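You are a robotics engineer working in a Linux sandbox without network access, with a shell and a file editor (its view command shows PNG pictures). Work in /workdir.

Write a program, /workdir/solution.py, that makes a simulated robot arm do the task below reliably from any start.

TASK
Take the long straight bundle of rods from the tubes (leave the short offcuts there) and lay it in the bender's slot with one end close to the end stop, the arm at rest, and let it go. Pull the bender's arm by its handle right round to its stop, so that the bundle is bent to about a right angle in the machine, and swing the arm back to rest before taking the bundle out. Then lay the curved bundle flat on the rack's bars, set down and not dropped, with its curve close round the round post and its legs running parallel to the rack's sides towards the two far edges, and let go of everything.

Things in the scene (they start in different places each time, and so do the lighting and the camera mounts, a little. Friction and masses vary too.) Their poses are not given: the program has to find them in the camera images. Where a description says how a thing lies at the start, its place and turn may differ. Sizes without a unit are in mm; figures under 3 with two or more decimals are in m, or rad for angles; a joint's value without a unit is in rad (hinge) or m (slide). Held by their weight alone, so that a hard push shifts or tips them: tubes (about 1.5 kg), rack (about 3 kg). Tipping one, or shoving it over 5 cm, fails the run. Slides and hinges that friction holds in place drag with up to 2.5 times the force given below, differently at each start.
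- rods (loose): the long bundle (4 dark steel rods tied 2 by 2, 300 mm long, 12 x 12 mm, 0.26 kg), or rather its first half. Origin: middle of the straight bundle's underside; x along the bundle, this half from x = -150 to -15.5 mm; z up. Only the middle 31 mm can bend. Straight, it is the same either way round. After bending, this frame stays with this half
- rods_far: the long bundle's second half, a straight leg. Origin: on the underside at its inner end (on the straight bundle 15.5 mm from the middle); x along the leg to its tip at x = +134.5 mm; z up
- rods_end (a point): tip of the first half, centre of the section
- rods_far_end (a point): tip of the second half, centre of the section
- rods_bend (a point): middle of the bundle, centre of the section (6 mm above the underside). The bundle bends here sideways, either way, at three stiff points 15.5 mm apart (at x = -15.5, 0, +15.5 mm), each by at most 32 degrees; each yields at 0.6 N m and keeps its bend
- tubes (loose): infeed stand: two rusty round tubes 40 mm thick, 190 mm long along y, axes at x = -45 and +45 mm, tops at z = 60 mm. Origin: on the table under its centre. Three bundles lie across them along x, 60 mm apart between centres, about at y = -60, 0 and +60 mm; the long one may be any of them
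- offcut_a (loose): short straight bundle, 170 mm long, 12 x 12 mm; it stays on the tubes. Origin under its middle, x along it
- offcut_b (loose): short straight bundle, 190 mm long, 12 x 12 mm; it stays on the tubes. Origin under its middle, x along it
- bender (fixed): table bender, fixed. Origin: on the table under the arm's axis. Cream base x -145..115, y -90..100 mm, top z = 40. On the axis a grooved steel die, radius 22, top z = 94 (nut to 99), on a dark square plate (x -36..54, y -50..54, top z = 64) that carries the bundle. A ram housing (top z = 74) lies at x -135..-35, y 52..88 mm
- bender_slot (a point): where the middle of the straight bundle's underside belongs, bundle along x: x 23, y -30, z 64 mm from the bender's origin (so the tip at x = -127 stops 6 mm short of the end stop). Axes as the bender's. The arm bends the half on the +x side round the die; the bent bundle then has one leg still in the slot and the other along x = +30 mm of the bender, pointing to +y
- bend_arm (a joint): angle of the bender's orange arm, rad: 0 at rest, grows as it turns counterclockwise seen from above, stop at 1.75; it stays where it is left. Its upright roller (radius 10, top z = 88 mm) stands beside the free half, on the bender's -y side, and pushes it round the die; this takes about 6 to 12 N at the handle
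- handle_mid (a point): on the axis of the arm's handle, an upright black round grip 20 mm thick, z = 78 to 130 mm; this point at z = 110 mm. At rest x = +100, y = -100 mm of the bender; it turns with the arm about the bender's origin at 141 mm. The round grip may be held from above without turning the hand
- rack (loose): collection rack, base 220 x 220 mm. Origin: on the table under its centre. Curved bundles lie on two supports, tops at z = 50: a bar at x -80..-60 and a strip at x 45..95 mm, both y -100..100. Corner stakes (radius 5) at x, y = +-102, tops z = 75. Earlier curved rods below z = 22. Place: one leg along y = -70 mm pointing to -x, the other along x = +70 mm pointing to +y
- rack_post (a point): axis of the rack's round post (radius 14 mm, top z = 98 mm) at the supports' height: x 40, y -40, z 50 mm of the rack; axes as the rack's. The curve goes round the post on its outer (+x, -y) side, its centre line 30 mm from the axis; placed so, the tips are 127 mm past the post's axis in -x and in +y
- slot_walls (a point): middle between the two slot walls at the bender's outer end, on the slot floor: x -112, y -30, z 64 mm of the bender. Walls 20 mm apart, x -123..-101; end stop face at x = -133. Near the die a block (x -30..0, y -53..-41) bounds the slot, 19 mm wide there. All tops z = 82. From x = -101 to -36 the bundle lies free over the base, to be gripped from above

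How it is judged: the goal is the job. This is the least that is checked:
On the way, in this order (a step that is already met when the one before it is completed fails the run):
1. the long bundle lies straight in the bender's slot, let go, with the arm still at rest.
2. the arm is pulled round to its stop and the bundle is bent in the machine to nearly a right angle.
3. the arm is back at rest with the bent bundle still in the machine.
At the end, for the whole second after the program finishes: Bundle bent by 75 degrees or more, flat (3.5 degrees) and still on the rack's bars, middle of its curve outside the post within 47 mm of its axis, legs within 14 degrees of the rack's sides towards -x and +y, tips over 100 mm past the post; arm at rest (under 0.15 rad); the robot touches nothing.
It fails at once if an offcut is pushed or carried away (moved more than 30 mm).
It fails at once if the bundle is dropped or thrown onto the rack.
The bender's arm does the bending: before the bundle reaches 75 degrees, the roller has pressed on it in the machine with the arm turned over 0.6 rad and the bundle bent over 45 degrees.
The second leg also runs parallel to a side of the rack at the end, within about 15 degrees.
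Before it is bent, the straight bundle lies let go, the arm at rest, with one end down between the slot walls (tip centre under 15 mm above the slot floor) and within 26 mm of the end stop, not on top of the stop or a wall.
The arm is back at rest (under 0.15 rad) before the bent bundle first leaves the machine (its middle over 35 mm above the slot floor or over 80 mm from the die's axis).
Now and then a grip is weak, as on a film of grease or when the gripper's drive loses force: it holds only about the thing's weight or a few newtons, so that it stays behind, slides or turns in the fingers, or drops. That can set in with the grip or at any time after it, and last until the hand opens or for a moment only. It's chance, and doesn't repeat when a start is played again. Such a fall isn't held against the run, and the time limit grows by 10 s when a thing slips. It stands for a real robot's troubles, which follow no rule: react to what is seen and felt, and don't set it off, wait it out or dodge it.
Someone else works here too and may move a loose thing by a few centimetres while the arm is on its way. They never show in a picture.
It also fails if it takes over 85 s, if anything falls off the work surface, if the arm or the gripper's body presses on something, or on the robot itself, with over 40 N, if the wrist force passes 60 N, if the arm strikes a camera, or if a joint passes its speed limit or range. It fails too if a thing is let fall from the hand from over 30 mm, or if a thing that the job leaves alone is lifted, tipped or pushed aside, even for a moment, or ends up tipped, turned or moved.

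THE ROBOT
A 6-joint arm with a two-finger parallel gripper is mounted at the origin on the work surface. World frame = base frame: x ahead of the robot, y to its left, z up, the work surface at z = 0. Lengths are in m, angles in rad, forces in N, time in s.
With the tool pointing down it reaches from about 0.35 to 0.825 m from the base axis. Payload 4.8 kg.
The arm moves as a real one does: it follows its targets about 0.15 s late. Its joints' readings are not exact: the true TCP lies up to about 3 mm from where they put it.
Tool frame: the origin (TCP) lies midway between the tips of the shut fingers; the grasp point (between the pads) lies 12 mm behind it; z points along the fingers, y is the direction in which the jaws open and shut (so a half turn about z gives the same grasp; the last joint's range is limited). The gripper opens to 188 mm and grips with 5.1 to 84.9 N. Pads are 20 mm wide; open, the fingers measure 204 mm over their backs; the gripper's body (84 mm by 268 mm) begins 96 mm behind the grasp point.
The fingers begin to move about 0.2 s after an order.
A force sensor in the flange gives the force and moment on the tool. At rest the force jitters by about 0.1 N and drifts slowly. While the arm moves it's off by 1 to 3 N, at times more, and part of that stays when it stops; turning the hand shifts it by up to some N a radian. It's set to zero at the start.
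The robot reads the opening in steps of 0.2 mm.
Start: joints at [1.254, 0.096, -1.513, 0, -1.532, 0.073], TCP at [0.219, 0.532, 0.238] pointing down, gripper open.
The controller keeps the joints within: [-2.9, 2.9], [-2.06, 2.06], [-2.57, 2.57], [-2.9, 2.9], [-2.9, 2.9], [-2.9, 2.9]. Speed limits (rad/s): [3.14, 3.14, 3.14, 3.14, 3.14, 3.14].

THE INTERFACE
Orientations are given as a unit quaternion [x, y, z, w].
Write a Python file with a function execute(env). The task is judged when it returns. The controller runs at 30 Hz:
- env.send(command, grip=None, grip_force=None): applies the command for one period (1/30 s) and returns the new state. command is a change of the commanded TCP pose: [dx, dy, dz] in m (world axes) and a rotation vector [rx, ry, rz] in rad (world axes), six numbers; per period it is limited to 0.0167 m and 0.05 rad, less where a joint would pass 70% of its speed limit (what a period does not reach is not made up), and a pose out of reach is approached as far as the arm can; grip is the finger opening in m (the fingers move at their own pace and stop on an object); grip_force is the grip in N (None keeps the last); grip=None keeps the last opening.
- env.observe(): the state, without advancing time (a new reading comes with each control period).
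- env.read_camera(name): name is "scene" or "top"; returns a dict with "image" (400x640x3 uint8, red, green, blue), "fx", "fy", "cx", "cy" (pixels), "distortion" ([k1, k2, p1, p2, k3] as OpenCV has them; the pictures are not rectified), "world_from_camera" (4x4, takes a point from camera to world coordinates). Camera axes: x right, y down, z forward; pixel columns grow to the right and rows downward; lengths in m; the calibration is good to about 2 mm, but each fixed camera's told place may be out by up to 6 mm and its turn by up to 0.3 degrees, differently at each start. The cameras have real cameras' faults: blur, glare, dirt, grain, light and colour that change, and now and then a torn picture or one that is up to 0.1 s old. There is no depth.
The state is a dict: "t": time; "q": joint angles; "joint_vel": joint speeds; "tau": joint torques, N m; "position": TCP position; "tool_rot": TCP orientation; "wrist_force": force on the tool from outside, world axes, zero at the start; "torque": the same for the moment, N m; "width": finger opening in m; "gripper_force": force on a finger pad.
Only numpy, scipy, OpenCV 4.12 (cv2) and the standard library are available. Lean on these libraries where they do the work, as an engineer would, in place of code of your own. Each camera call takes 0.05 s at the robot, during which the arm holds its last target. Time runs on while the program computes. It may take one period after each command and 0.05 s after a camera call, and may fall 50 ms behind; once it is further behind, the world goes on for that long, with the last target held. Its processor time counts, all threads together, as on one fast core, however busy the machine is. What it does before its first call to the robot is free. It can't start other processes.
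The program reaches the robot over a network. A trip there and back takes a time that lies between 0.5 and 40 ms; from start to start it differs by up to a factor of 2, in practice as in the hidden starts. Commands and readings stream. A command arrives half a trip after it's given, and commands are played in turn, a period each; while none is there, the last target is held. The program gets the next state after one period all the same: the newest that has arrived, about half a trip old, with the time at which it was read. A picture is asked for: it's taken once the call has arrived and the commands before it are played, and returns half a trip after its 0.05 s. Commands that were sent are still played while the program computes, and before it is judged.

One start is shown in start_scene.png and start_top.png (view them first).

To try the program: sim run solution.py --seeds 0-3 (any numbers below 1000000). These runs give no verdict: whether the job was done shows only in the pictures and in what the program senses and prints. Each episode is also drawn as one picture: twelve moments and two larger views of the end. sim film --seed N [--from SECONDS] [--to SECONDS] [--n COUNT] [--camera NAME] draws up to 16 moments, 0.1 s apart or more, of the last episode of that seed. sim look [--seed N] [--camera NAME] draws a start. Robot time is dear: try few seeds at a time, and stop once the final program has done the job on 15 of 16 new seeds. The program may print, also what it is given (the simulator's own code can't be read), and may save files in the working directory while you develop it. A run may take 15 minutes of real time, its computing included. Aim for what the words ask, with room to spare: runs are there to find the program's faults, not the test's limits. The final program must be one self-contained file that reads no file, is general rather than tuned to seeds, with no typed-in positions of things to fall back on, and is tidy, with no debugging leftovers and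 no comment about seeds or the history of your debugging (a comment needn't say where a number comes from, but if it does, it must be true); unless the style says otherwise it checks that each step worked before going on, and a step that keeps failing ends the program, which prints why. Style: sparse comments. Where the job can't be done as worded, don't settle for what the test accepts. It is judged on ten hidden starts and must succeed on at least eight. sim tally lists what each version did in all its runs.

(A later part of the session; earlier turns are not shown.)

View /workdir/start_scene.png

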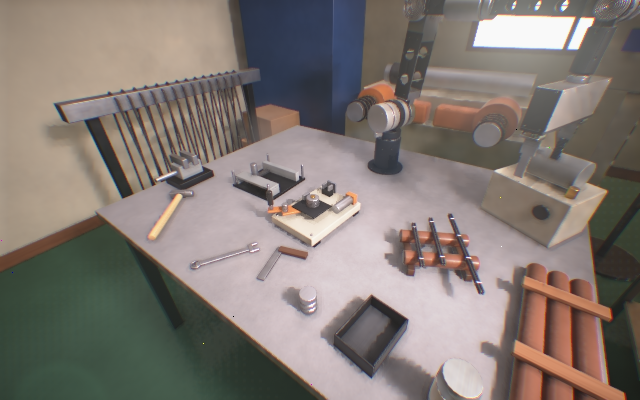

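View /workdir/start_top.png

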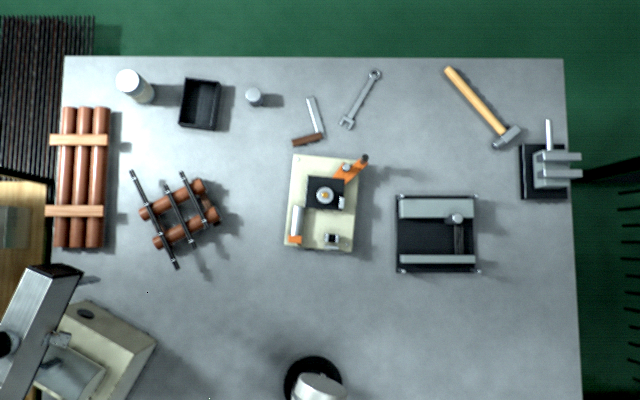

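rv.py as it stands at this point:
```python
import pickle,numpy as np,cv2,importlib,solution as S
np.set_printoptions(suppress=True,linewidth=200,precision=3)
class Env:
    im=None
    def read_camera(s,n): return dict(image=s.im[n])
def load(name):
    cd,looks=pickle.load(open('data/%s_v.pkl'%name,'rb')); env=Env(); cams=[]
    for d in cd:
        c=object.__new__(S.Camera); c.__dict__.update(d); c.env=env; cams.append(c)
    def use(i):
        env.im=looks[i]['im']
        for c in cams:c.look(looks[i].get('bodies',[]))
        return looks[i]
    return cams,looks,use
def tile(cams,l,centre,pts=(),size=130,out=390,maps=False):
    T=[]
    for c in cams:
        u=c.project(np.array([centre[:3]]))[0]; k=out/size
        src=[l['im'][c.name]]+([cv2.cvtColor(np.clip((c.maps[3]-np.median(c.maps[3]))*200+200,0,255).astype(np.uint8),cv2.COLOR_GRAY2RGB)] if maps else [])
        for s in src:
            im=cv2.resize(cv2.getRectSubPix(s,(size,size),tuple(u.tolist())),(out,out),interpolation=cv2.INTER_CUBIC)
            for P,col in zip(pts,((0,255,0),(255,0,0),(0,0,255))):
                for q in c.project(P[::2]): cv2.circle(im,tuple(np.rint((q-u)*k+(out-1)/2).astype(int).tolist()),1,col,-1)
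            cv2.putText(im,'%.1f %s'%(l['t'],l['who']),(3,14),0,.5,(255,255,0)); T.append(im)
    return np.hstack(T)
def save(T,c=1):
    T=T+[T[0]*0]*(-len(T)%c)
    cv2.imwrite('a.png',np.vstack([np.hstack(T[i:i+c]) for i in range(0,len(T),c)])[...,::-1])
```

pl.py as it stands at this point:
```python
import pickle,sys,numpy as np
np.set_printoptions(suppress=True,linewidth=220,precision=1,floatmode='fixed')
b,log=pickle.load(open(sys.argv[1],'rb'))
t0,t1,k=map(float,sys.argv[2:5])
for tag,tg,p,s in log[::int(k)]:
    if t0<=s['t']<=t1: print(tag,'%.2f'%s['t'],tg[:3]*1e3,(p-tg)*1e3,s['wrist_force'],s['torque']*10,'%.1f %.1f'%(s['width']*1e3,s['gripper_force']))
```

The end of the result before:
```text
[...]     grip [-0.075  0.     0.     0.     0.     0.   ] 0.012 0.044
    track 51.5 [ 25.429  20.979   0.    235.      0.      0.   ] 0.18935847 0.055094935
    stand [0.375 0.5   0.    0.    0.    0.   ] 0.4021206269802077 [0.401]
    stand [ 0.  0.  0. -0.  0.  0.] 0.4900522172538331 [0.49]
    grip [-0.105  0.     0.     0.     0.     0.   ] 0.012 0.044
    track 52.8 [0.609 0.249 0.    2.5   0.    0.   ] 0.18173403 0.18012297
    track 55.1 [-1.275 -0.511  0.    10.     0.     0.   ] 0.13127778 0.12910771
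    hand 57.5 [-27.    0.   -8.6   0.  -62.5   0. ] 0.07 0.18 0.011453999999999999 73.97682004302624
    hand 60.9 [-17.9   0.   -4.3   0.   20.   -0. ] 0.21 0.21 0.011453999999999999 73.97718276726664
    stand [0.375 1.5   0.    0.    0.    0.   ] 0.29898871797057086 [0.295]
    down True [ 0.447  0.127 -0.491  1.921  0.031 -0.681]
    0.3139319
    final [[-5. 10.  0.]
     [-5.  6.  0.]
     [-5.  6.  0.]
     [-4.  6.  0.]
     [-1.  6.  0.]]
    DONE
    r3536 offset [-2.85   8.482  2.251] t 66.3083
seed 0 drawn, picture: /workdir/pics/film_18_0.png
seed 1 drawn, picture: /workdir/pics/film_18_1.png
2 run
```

View /workdir/pics/film_18_1.png

```bash
cd /workdir; python3 - <<'E'
from rv import *
T=[]
for n in('r3536','r1042'):
  cams,looks,use=load(n)
  for i,l in enumerate(looks):
    if l['who'] in('load','bend') or (l['who']=='bundle_has_moved' and l['bend'] and looks[i-1]['who']=='bend'):
        use(i);b=l['state']['bender']; p=S.compose(b,S.pose(.024,-.0307,.07))
        T.append(tile(cams,l,p,[S.place(p,S.Bundle(np.radians(96)*bool(l['bend'])).points)],maps=True,out=330))
save(T)
E
python3 pl.py data/r3536.pkl 35 51 6
```

View /workdir/a.png

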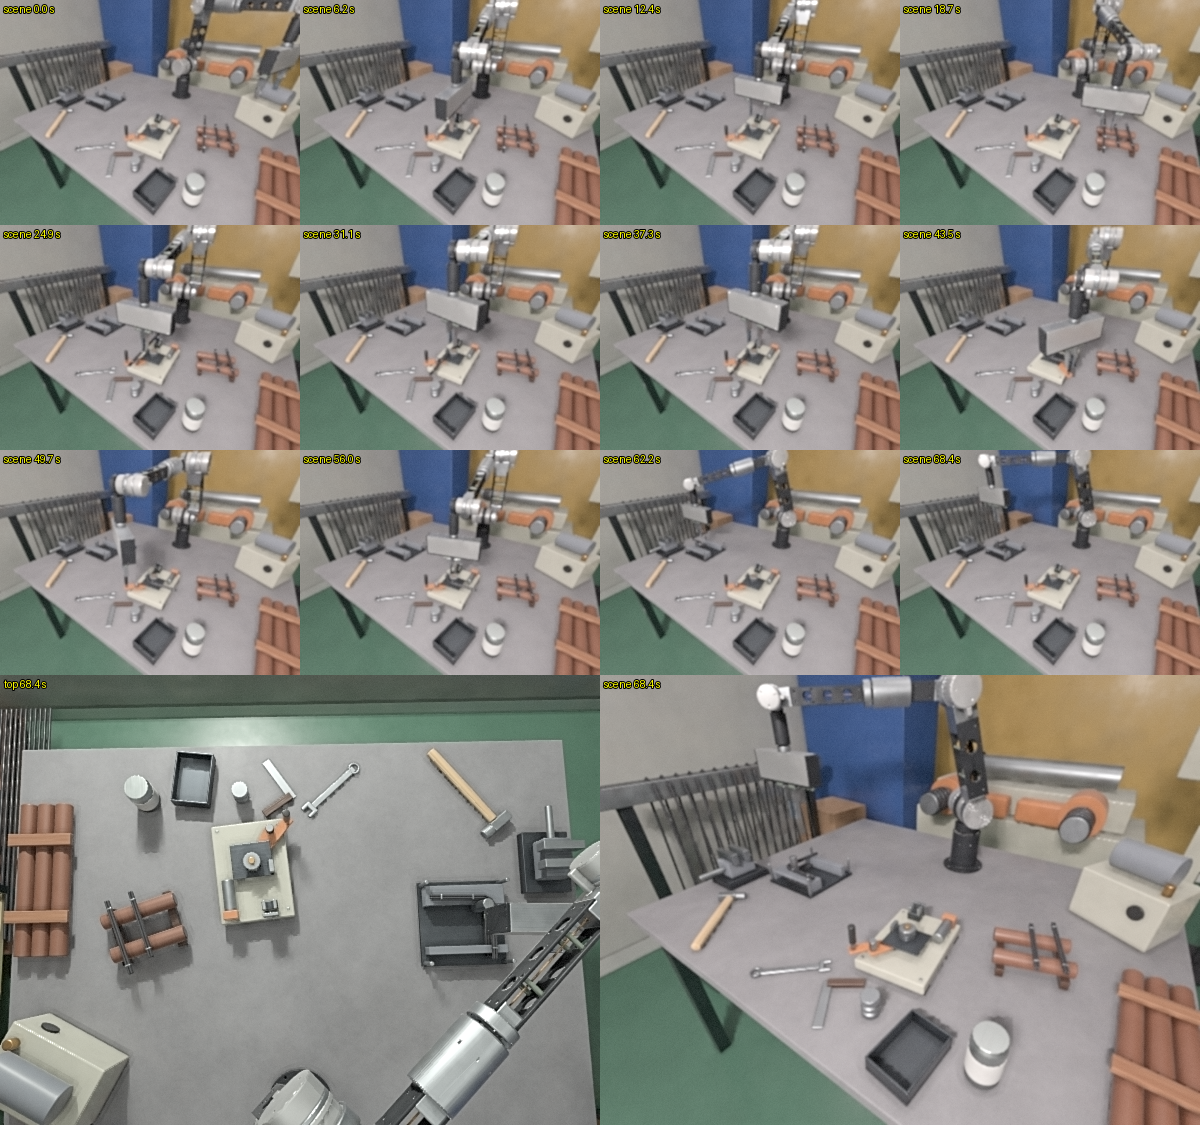

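```text
bend/travel 35.06 [234.8 381.1 290.3] [-19.7  -1.2   3.9 102.3   2.8   6.5] [ -3.2   9.5 -16.0] [-0.1 -0.7 -0.8] 50.0 0.0
bend/travel 35.26 [261.4 380.0 283.1] [-25.8   0.2   5.5 134.6   1.9   3.2] [ -3.3   8.1 -15.8] [-0.2 -0.8 -0.6] 50.0 0.0
bend/travel 35.46 [295.0 376.2 274.1] [-31.6   2.9   6.9 163.4   0.9   0.8] [ -3.3   8.1 -14.8] [-0.2 -0.6 -0.4] 50.0 0.0
bend/travel 35.66 [334.6 368.4 263.7] [-36.7   6.9   8.0 187.4   0.9   0.4] [ -3.5   6.6 -15.8] [-0.3 -0.8 -0.3] 50.0 0.0
bend/travel 35.86 [378.9 355.1 252.2] [-40.4  11.8   8.9 205.8   2.1   0.3] [ -3.5   6.0 -15.6] [-0.2 -0.8 -0.1] 50.0 0.0
bend/travel 36.06 [426.1 335.7 239.9] [-42.6  17.6   9.6 217.7   2.6   0.2] [ -4.1   3.8 -16.7] [-0.4 -0.9  0.1] 50.0 0.0
bend/travel 36.26 [474.3 309.6 227.1] [-43.2  23.6   9.9 222.7   2.5  -0.3] [ -5.7   3.4 -15.0] [-0.4 -1.1  0.1] 50.0 0.0
bend/travel 36.46 [521.3 277.3 214.3] [-41.8  29.5   9.9 220.6   1.3  -1.0] [ -6.9   1.7 -15.2] [-0.4 -1.0  0.1] 50.0 0.0
bend/travel 36.66 [565.2 240.1 201.8] [-38.1  34.7   9.6 215.3  -1.0  -1.5] [ -9.2   2.2 -15.0] [-0.3 -0.8  0.3] 50.0 0.0
bend/travel 36.86 [604.1 199.7 190.0] [-33.7  37.6   9.0 203.9  -0.0  -1.4] [-10.4   1.6 -16.2] [-0.6 -1.0 -0.1] 50.0 0.0
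bend/travel 37.06 [637.1 158.6 179.2] [-28.4  38.4   8.1 186.7   0.8  -1.7] [-12.2   2.6 -15.7] [-0.7 -0.9  0.0] 50.0 0.0
bend/travel 37.26 [663.7 119.4 169.7] [-22.8  36.9   6.9 164.1   1.2  -2.0] [-13.2   3.8 -15.6] [-0.7 -0.8 -0.3] 50.0 0.0
bend/travel 37.46 [683.9  84.8 161.9] [-17.2  32.8   5.6 136.4   0.6  -2.0] [-12.8   4.0 -15.0] [-0.8 -0.7 -0.5] 50.0 0.0
bend/travel 37.66 [698.0  57.1 155.9] [-11.9  24.8   4.0 101.9   0.3  -1.9] [-13.3   4.3 -16.3] [-0.7 -0.7 -0.6] 50.0 0.0
bend/travel 37.86 [706.8  38.2 151.9] [-7.3 15.2  2.4 64.8 -0.3 -1.7] [-14.1   4.9 -16.0] [-0.9 -0.6 -0.8] 50.0 0.0
bend/travel 38.06 [710.7  29.3 150.1] [-3.3  6.6  0.6 28.5 -0.8 -1.4] [-14.4   5.6 -16.4] [-1.1 -0.6 -0.9] 50.0 0.0
bend/descend 38.26 [710.9  28.7 150.0] [-0.5  0.1 -0.6  1.2 -1.2 -0.9] [-13.3   5.6 -16.1] [-0.9 -0.7 -0.8] 50.0 0.0
bend/descend 38.46 [710.9  28.7 132.7] [ 1.7 -0.3 14.7 -2.5 -3.5  2.7] [-14.0   5.8 -14.6] [-0.7 -0.7 -0.9] 50.0 0.0
bend/descend 38.66 [710.9  28.7 115.3] [ 2.1 -0.2 16.9 -2.6 -3.3  3.0] [-14.3   6.0 -14.8] [-0.6 -0.5 -0.8] 50.0 0.0
bend/descend 38.86 [710.9  28.7  98.0] [ 0.8 -0.1 16.9 -1.8 -0.6  1.1] [-14.5   5.2 -16.0] [-0.4 -0.6 -0.9] 50.0 0.0
close/wait 39.06 [710.9  28.7  98.0] [-0.4 -0.2  4.0 -0.6  1.3 -0.8] [-14.5   5.8 -16.1] [-0.7 -0.5 -0.7] 50.0 0.0
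close/wait 39.26 [710.9  28.7  98.0] [-0.2 -0.2  3.0 -0.2  0.5 -0.2] [-14.4   6.2 -15.0] [-0.6 -0.5 -0.8] 49.1 0.0
bend/close 39.46 [711.4  29.3  98.0] [ 0.6  0.3  3.0  2.7 -1.5  2.8] [-13.5   6.0 -16.0] [-0.3 -3.7 -0.9] 19.3 60.0
bend/swing 39.66 [711.1  28.9  98.0] [ 0.8  0.5  2.9  0.3 -1.1  2.1] [-15.2   6.0  -8.9] [-0.0 -0.3 -1.3] 19.3 60.0
bend/swing 39.86 [713.2  31.7  98.0] [ -1.4  -2.3   2.9 -20.5  -1.0   2.0] [-15.5   6.0  -8.3] [ 0.3 -0.2 -3.1] 19.3 60.0
bend/swing 40.06 [717.7  37.9  98.0] [ -3.8  -5.9   2.9 -46.5  -0.9   2.0] [-14.7   5.7  -5.2] [ 1.9 -0.6 -4.6] 19.3 60.0
bend/swing 40.26 [723.8  47.7  98.0] [ -4.9  -8.6   2.8 -67.9  -1.6   2.3] [-14.9   5.8  -5.3] [ 1.4 -0.3 -4.3] 19.3 60.0
bend/swing 40.46 [730.4  61.1  98.0] [ -5.3 -11.8   2.9 -88.2  -2.0   1.8] [-13.5   4.2  -5.6] [-2.7  0.5 -4.4] 19.3 60.0
bend/swing 40.66 [736.5  77.9  98.0] [  -6.0  -17.7    2.8 -115.0    1.3    0.5] [-13.8   4.7  -6.6] [ 2.4 -0.3 -9.6] 19.3 60.0
bend/swing 40.86 [740.7  97.6  98.0] [  -3.9  -20.3    2.8 -128.4   -0.4    0.8] [-12.8   3.1  -5.2] [-0.7 -1.0 -9.6] 19.3 60.0
bend/swing 41.06 [742.0 119.2  98.0] [  -0.8  -21.8    2.8 -137.0   -2.4    1.2] [-12.0   3.4  -4.9] [-1.2 -0.9 -9.1] 19.3 60.0
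bend/swing 41.26 [739.9 141.6  98.0] [   2.7  -22.1    2.8 -141.2   -4.5    1.2] [-11.3   1.4  -4.7] [-1.3 -1.0 -8.4] 19.3 60.0
bend/swing 41.46 [734.3 163.4  98.0] [   6.2  -21.6    2.8 -141.7   -6.2    0.6] [-8.2  0.7 -4.7] [-0.9 -6.6 -8.5] 19.3 60.0
bend/swing 41.66 [725.6 183.3  98.0] [   9.2  -19.8    2.8 -136.9   -3.6   -0.1] [-9.6  0.7 -1.4] [-1.3 -1.2 -8.3] 19.3 60.0
bend/swing 41.86 [715.0 200.4  98.0] [  11.2  -17.1    2.8 -127.6   -4.0   -0.6] [-9.1 -0.1  0.1] [-0.7 -0.6 -7.8] 19.3 60.0
bend/swing 42.06 [703.6 214.2  98.0] [  12.2  -14.1    2.8 -114.6   -4.9   -1.4] [-6.8  0.4  0.5] [-0.2 -2.3 -7.7] 19.3 60.0
bend/swing 42.26 [692.7 224.5  98.0] [ 12.0 -11.0   2.8 -97.7  -5.4  -2.3] [-5.1  2.3 -0.3] [ 1.6 -2.6 -7.3] 19.3 60.0
bend/swing 42.46 [683.7 231.6  98.0] [ 10.6  -8.1   2.8 -77.6  -5.6  -2.8] [-4.5  2.2 -1.1] [ 2.7 -2.7 -7.0] 19.3 60.1
bend/swing 42.66 [677.4 235.9  98.0] [  8.2  -5.4   2.8 -52.7  -5.6  -3.3] [-4.2  3.4  0.4] [ 3.9 -2.6 -7.0] 19.3 60.1
bend/swing 42.86 [674.4 237.8  98.0] [  4.0  -2.3   2.7 -19.1  -4.1  -4.7] [-4.0  3.5  4.7] [ 5.1 -3.4 -5.7] 19.3 60.1
bend/swing 43.06 [670.9 239.9  98.0] [  4.3  -2.4   2.7 -22.0  -3.3  -5.4] [-2.8  3.2  6.6] [ 5.0 -3.9 -5.4] 19.3 60.1
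bend/swing 43.26 [666.0 242.6  98.0] [  5.0  -2.6   2.7 -27.5  -3.1  -5.5] [-2.8  3.7  6.0] [ 4.7 -3.5 -5.3] 19.3 60.1
bend/swing 43.46 [660.9 245.1  98.0] [  7.7  -3.9   2.7 -29.9  -3.3 -11.9] [4.4 4.5 2.1] [  7.4 -17.5  -8.2] 19.3 60.3
swing/move 43.66 [660.9 245.0  98.0] [  7.6  -4.1   2.6   9.6  -3.8 -23.1] [15.7  1.6 -3.2] [  2.5 -42.0  -6.8] 19.4 60.3
swing/move 43.86 [668.6 241.2  98.0] [ -0.1  -0.3   2.6  54.9  -2.8 -21.2] [ 7.4  1.4 -2.1] [ -0.2 -22.2  -0.1] 19.4 60.2
bend/swing 44.06 [668.3 241.4  98.0] [  0.3  -0.6   2.6  29.1   1.3 -13.4] [0.7 2.7 2.3] [  0.6 -13.3   7.5] 19.3 59.9
bend/swing 44.26 [671.4 239.6  98.0] [-1.9  0.6  2.5 38.5  0.6 -9.8] [0.5 2.2 5.7] [ -2.5 -15.7  10.6] 19.3 59.9
bend/swing 44.46 [677.9 235.6  98.0] [-4.3  2.3  2.5 60.4 -0.1 -9.5] [0.3 2.6 6.6] [ -2.0 -15.8  10.3] 19.3 59.9
bend/swing 44.66 [687.3 228.9  98.0] [-6.6  4.4  2.5 82.2 -0.6 -9.4] [-0.2  2.4  5.6] [ -2.1 -15.7  10.1] 19.3 59.9
bend/swing 44.86 [698.6 219.2  98.0] [ -8.1   6.9   2.5 101.7  -1.2  -9.3] [0.1 0.7 6.4] [ -2.4 -16.3  10.1] 19.3 59.9
bend/swing 45.06 [710.7 206.0  98.0] [ -8.7   9.5   2.5 118.0  -1.8  -9.2] [-1.0  1.5  5.3] [ -3.1 -16.2   9.8] 19.3 59.9
bend/swing 45.26 [722.2 189.5  98.0] [ -8.2  12.1   2.5 130.6  -2.6  -8.9] [-1.5  1.3  6.4] [ -4.1 -16.6   9.5] 19.3 59.9
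bend/swing 45.46 [731.8 170.0  98.0] [ -6.7  14.1   2.5 139.0  -3.3  -8.6] [-2.6  0.5  6.3] [ -5.4 -16.5   8.8] 19.3 59.8
bend/swing 45.66 [738.5 148.6  98.0] [ -4.5  15.4   2.5 142.8  -3.8  -8.2] [-2.9 -0.2  5.8] [ -7.0 -16.1   8.3] 19.3 59.8
bend/swing 45.86 [741.7 126.3  98.0] [ -1.9  15.6   2.5 141.9  -3.9  -7.8] [-5.1  0.1  6.5] [ -8.5 -14.6   7.5] 19.3 59.8
bend/swing 46.06 [741.5 104.6  98.0] [  0.5  14.9   2.4 136.8  -1.1  -7.9] [-9.8  0.4 11.0] [-10.0  -4.8   6.6] 19.3 59.8
bend/swing 46.26 [738.3  84.7  98.0] [  2.4  13.2   2.4 127.2   1.1  -8.7] [-9.7  0.2 14.1] [-9.4 -6.5  5.8] 19.3 59.8
bend/swing 46.46 [733.1  67.6  98.0] [  3.4  10.9   2.4 114.0   1.7  -9.2] [-11.8   1.9  13.6] [-8.5 -3.0  5.3] 19.3 59.8
bend/swing 46.66 [727.1  53.9  98.0] [ 3.6  8.2  2.4 97.4  1.9 -9.8] [-13.6   2.7  14.4] [-7.9 -1.1  4.9] 19.3 59.8
bend/swing 46.86 [721.5  43.8  98.0] [  2.9   5.4   2.4  77.6   2.3 -10.1] [-13.1   2.6  13.8] [-7.8 -0.9  4.5] 19.3 59.9
bend/swing 47.06 [717.4  37.4  98.0] [  1.4   2.5   2.4  55.4   2.7 -10.6] [-13.9   3.2  14.4] [-7.4 -1.0  3.9] 19.3 59.9
bend/swing 47.26 [715.3  34.5  98.0] [ -0.6  -0.3   2.4  31.7   2.9 -11.0] [-14.0   3.0  14.2] [-7.2 -0.9  3.6] 19.3 59.9
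bend/swing 47.46 [712.9  31.3  98.0] [ -0.1   0.4   2.4  37.2   2.8 -11.0] [-14.0   2.7  15.5] [-7.3 -0.9  3.9] 19.3 59.9
bend/swing 47.66 [709.4  26.9  98.0] [ 1.3  2.0  2.4 45.5  2.0 -8.4] [-13.1   4.9  14.7] [-3.4 -0.3  6.5] 19.3 59.9
swing/move 47.86 [707.7  24.9  98.0] [ 2.8  4.2  2.4 33.9 -4.6 -2.7] [-5.1  4.6  9.7] [ -5.6 -19.2   9.3] 19.3 60.0
swing/wait 48.06 [711.0  28.7  98.0] [-0.4  0.4  2.4 -2.6 -5.6 -1.3] [-5.3  4.5  8.0] [ -4.9 -18.2   6.8] 19.3 60.0
bend/open 48.26 [711.0  28.8  98.0] [-0.4  0.4  2.4  7.5 -3.2 -1.7] [-9.5  5.2  8.3] [-3.0 -9.4  2.4] 19.4 40.0
bend/open 48.46 [711.0  28.8  98.0] [-4.5  3.2 -1.9 -0.5 11.7 -1.5] [-15.0   6.3 -15.9] [ 0.9 -0.2 -0.9] 24.7 0.0
bend/open 48.66 [711.0  28.8  98.0] [-7.3  4.0 -6.5 -3.0 19.4 -6.0] [-15.5   5.4 -16.4] [-1.2 -0.3 -0.9] 49.3 0.0
rise/move 48.86 [711.0  28.8 120.9] [ -7.4   4.0 -29.1  -2.4  20.0  -6.4] [-14.1   5.5 -16.3] [-1.1 -0.9 -0.9] 50.0 0.0
rise/move 49.06 [711.0  28.8 149.2] [ -4.4   3.1 -36.4   0.5  15.4  -6.5] [-14.3   5.0 -14.9] [-0.7 -0.7 -0.9] 50.0 0.0
bend/settle 49.26 [711.0  28.8 150.0] [  0.6   1.7 -17.0   2.6   1.6  -0.2] [-14.1   6.1 -15.4] [-0.6 -0.7 -0.8] 50.0 0.0
bend/settle 49.46 [711.0  28.8 150.0] [  0.6   1.1 -14.2   2.9  -0.4  -0.3] [-14.4   5.0 -16.9] [-0.6 -0.4 -1.0] 50.0 0.0
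bend/settle 49.66 [711.0  28.8 150.0] [ 0.7  0.6 -5.3  2.4 -1.4  0.3] [-15.0   5.4 -15.3] [-0.7 -0.6 -0.9] 50.0 0.0
pick/travel 50.24 [708.9  29.8 150.0] [ 2.4 -1.4  1.4 -9.1 -0.9 -0.2] [-14.4   4.9 -15.6] [-0.7 -0.5 -0.8] 50.0 0.0
pick/travel 50.44 [679.4  43.1 150.0] [  25.7  -15.1    4.5 -118.8   -3.7    2.2] [-13.6   5.2 -15.0] [-0.5 -1.5 -1.0] 45.3 0.0
pick/travel 50.64 [627.6  63.3 150.0] [  43.2  -25.0    3.6 -205.1   -3.0    2.8] [-13.1   4.5 -15.7] [-0.5 -1.1 -0.9] 44.0 0.0
pick/travel 50.84 [577.5  79.1 150.0] [  41.8  -21.4    2.7 -197.0   -0.7    6.7] [-13.0   2.7 -15.9] [-0.5 -0.3 -0.5] 44.0 0.0
/workdir/rv.py:19: RuntimeWarning: invalid value encountered in cast
  src=[l['im'][c.name]]+([cv2.cvtColor(np.clip((c.maps[3]-np.median(c.maps[3]))*200+200,0,255).astype(np.uint8),cv2.COLOR_GRAY2RGB)] if maps else [])
```

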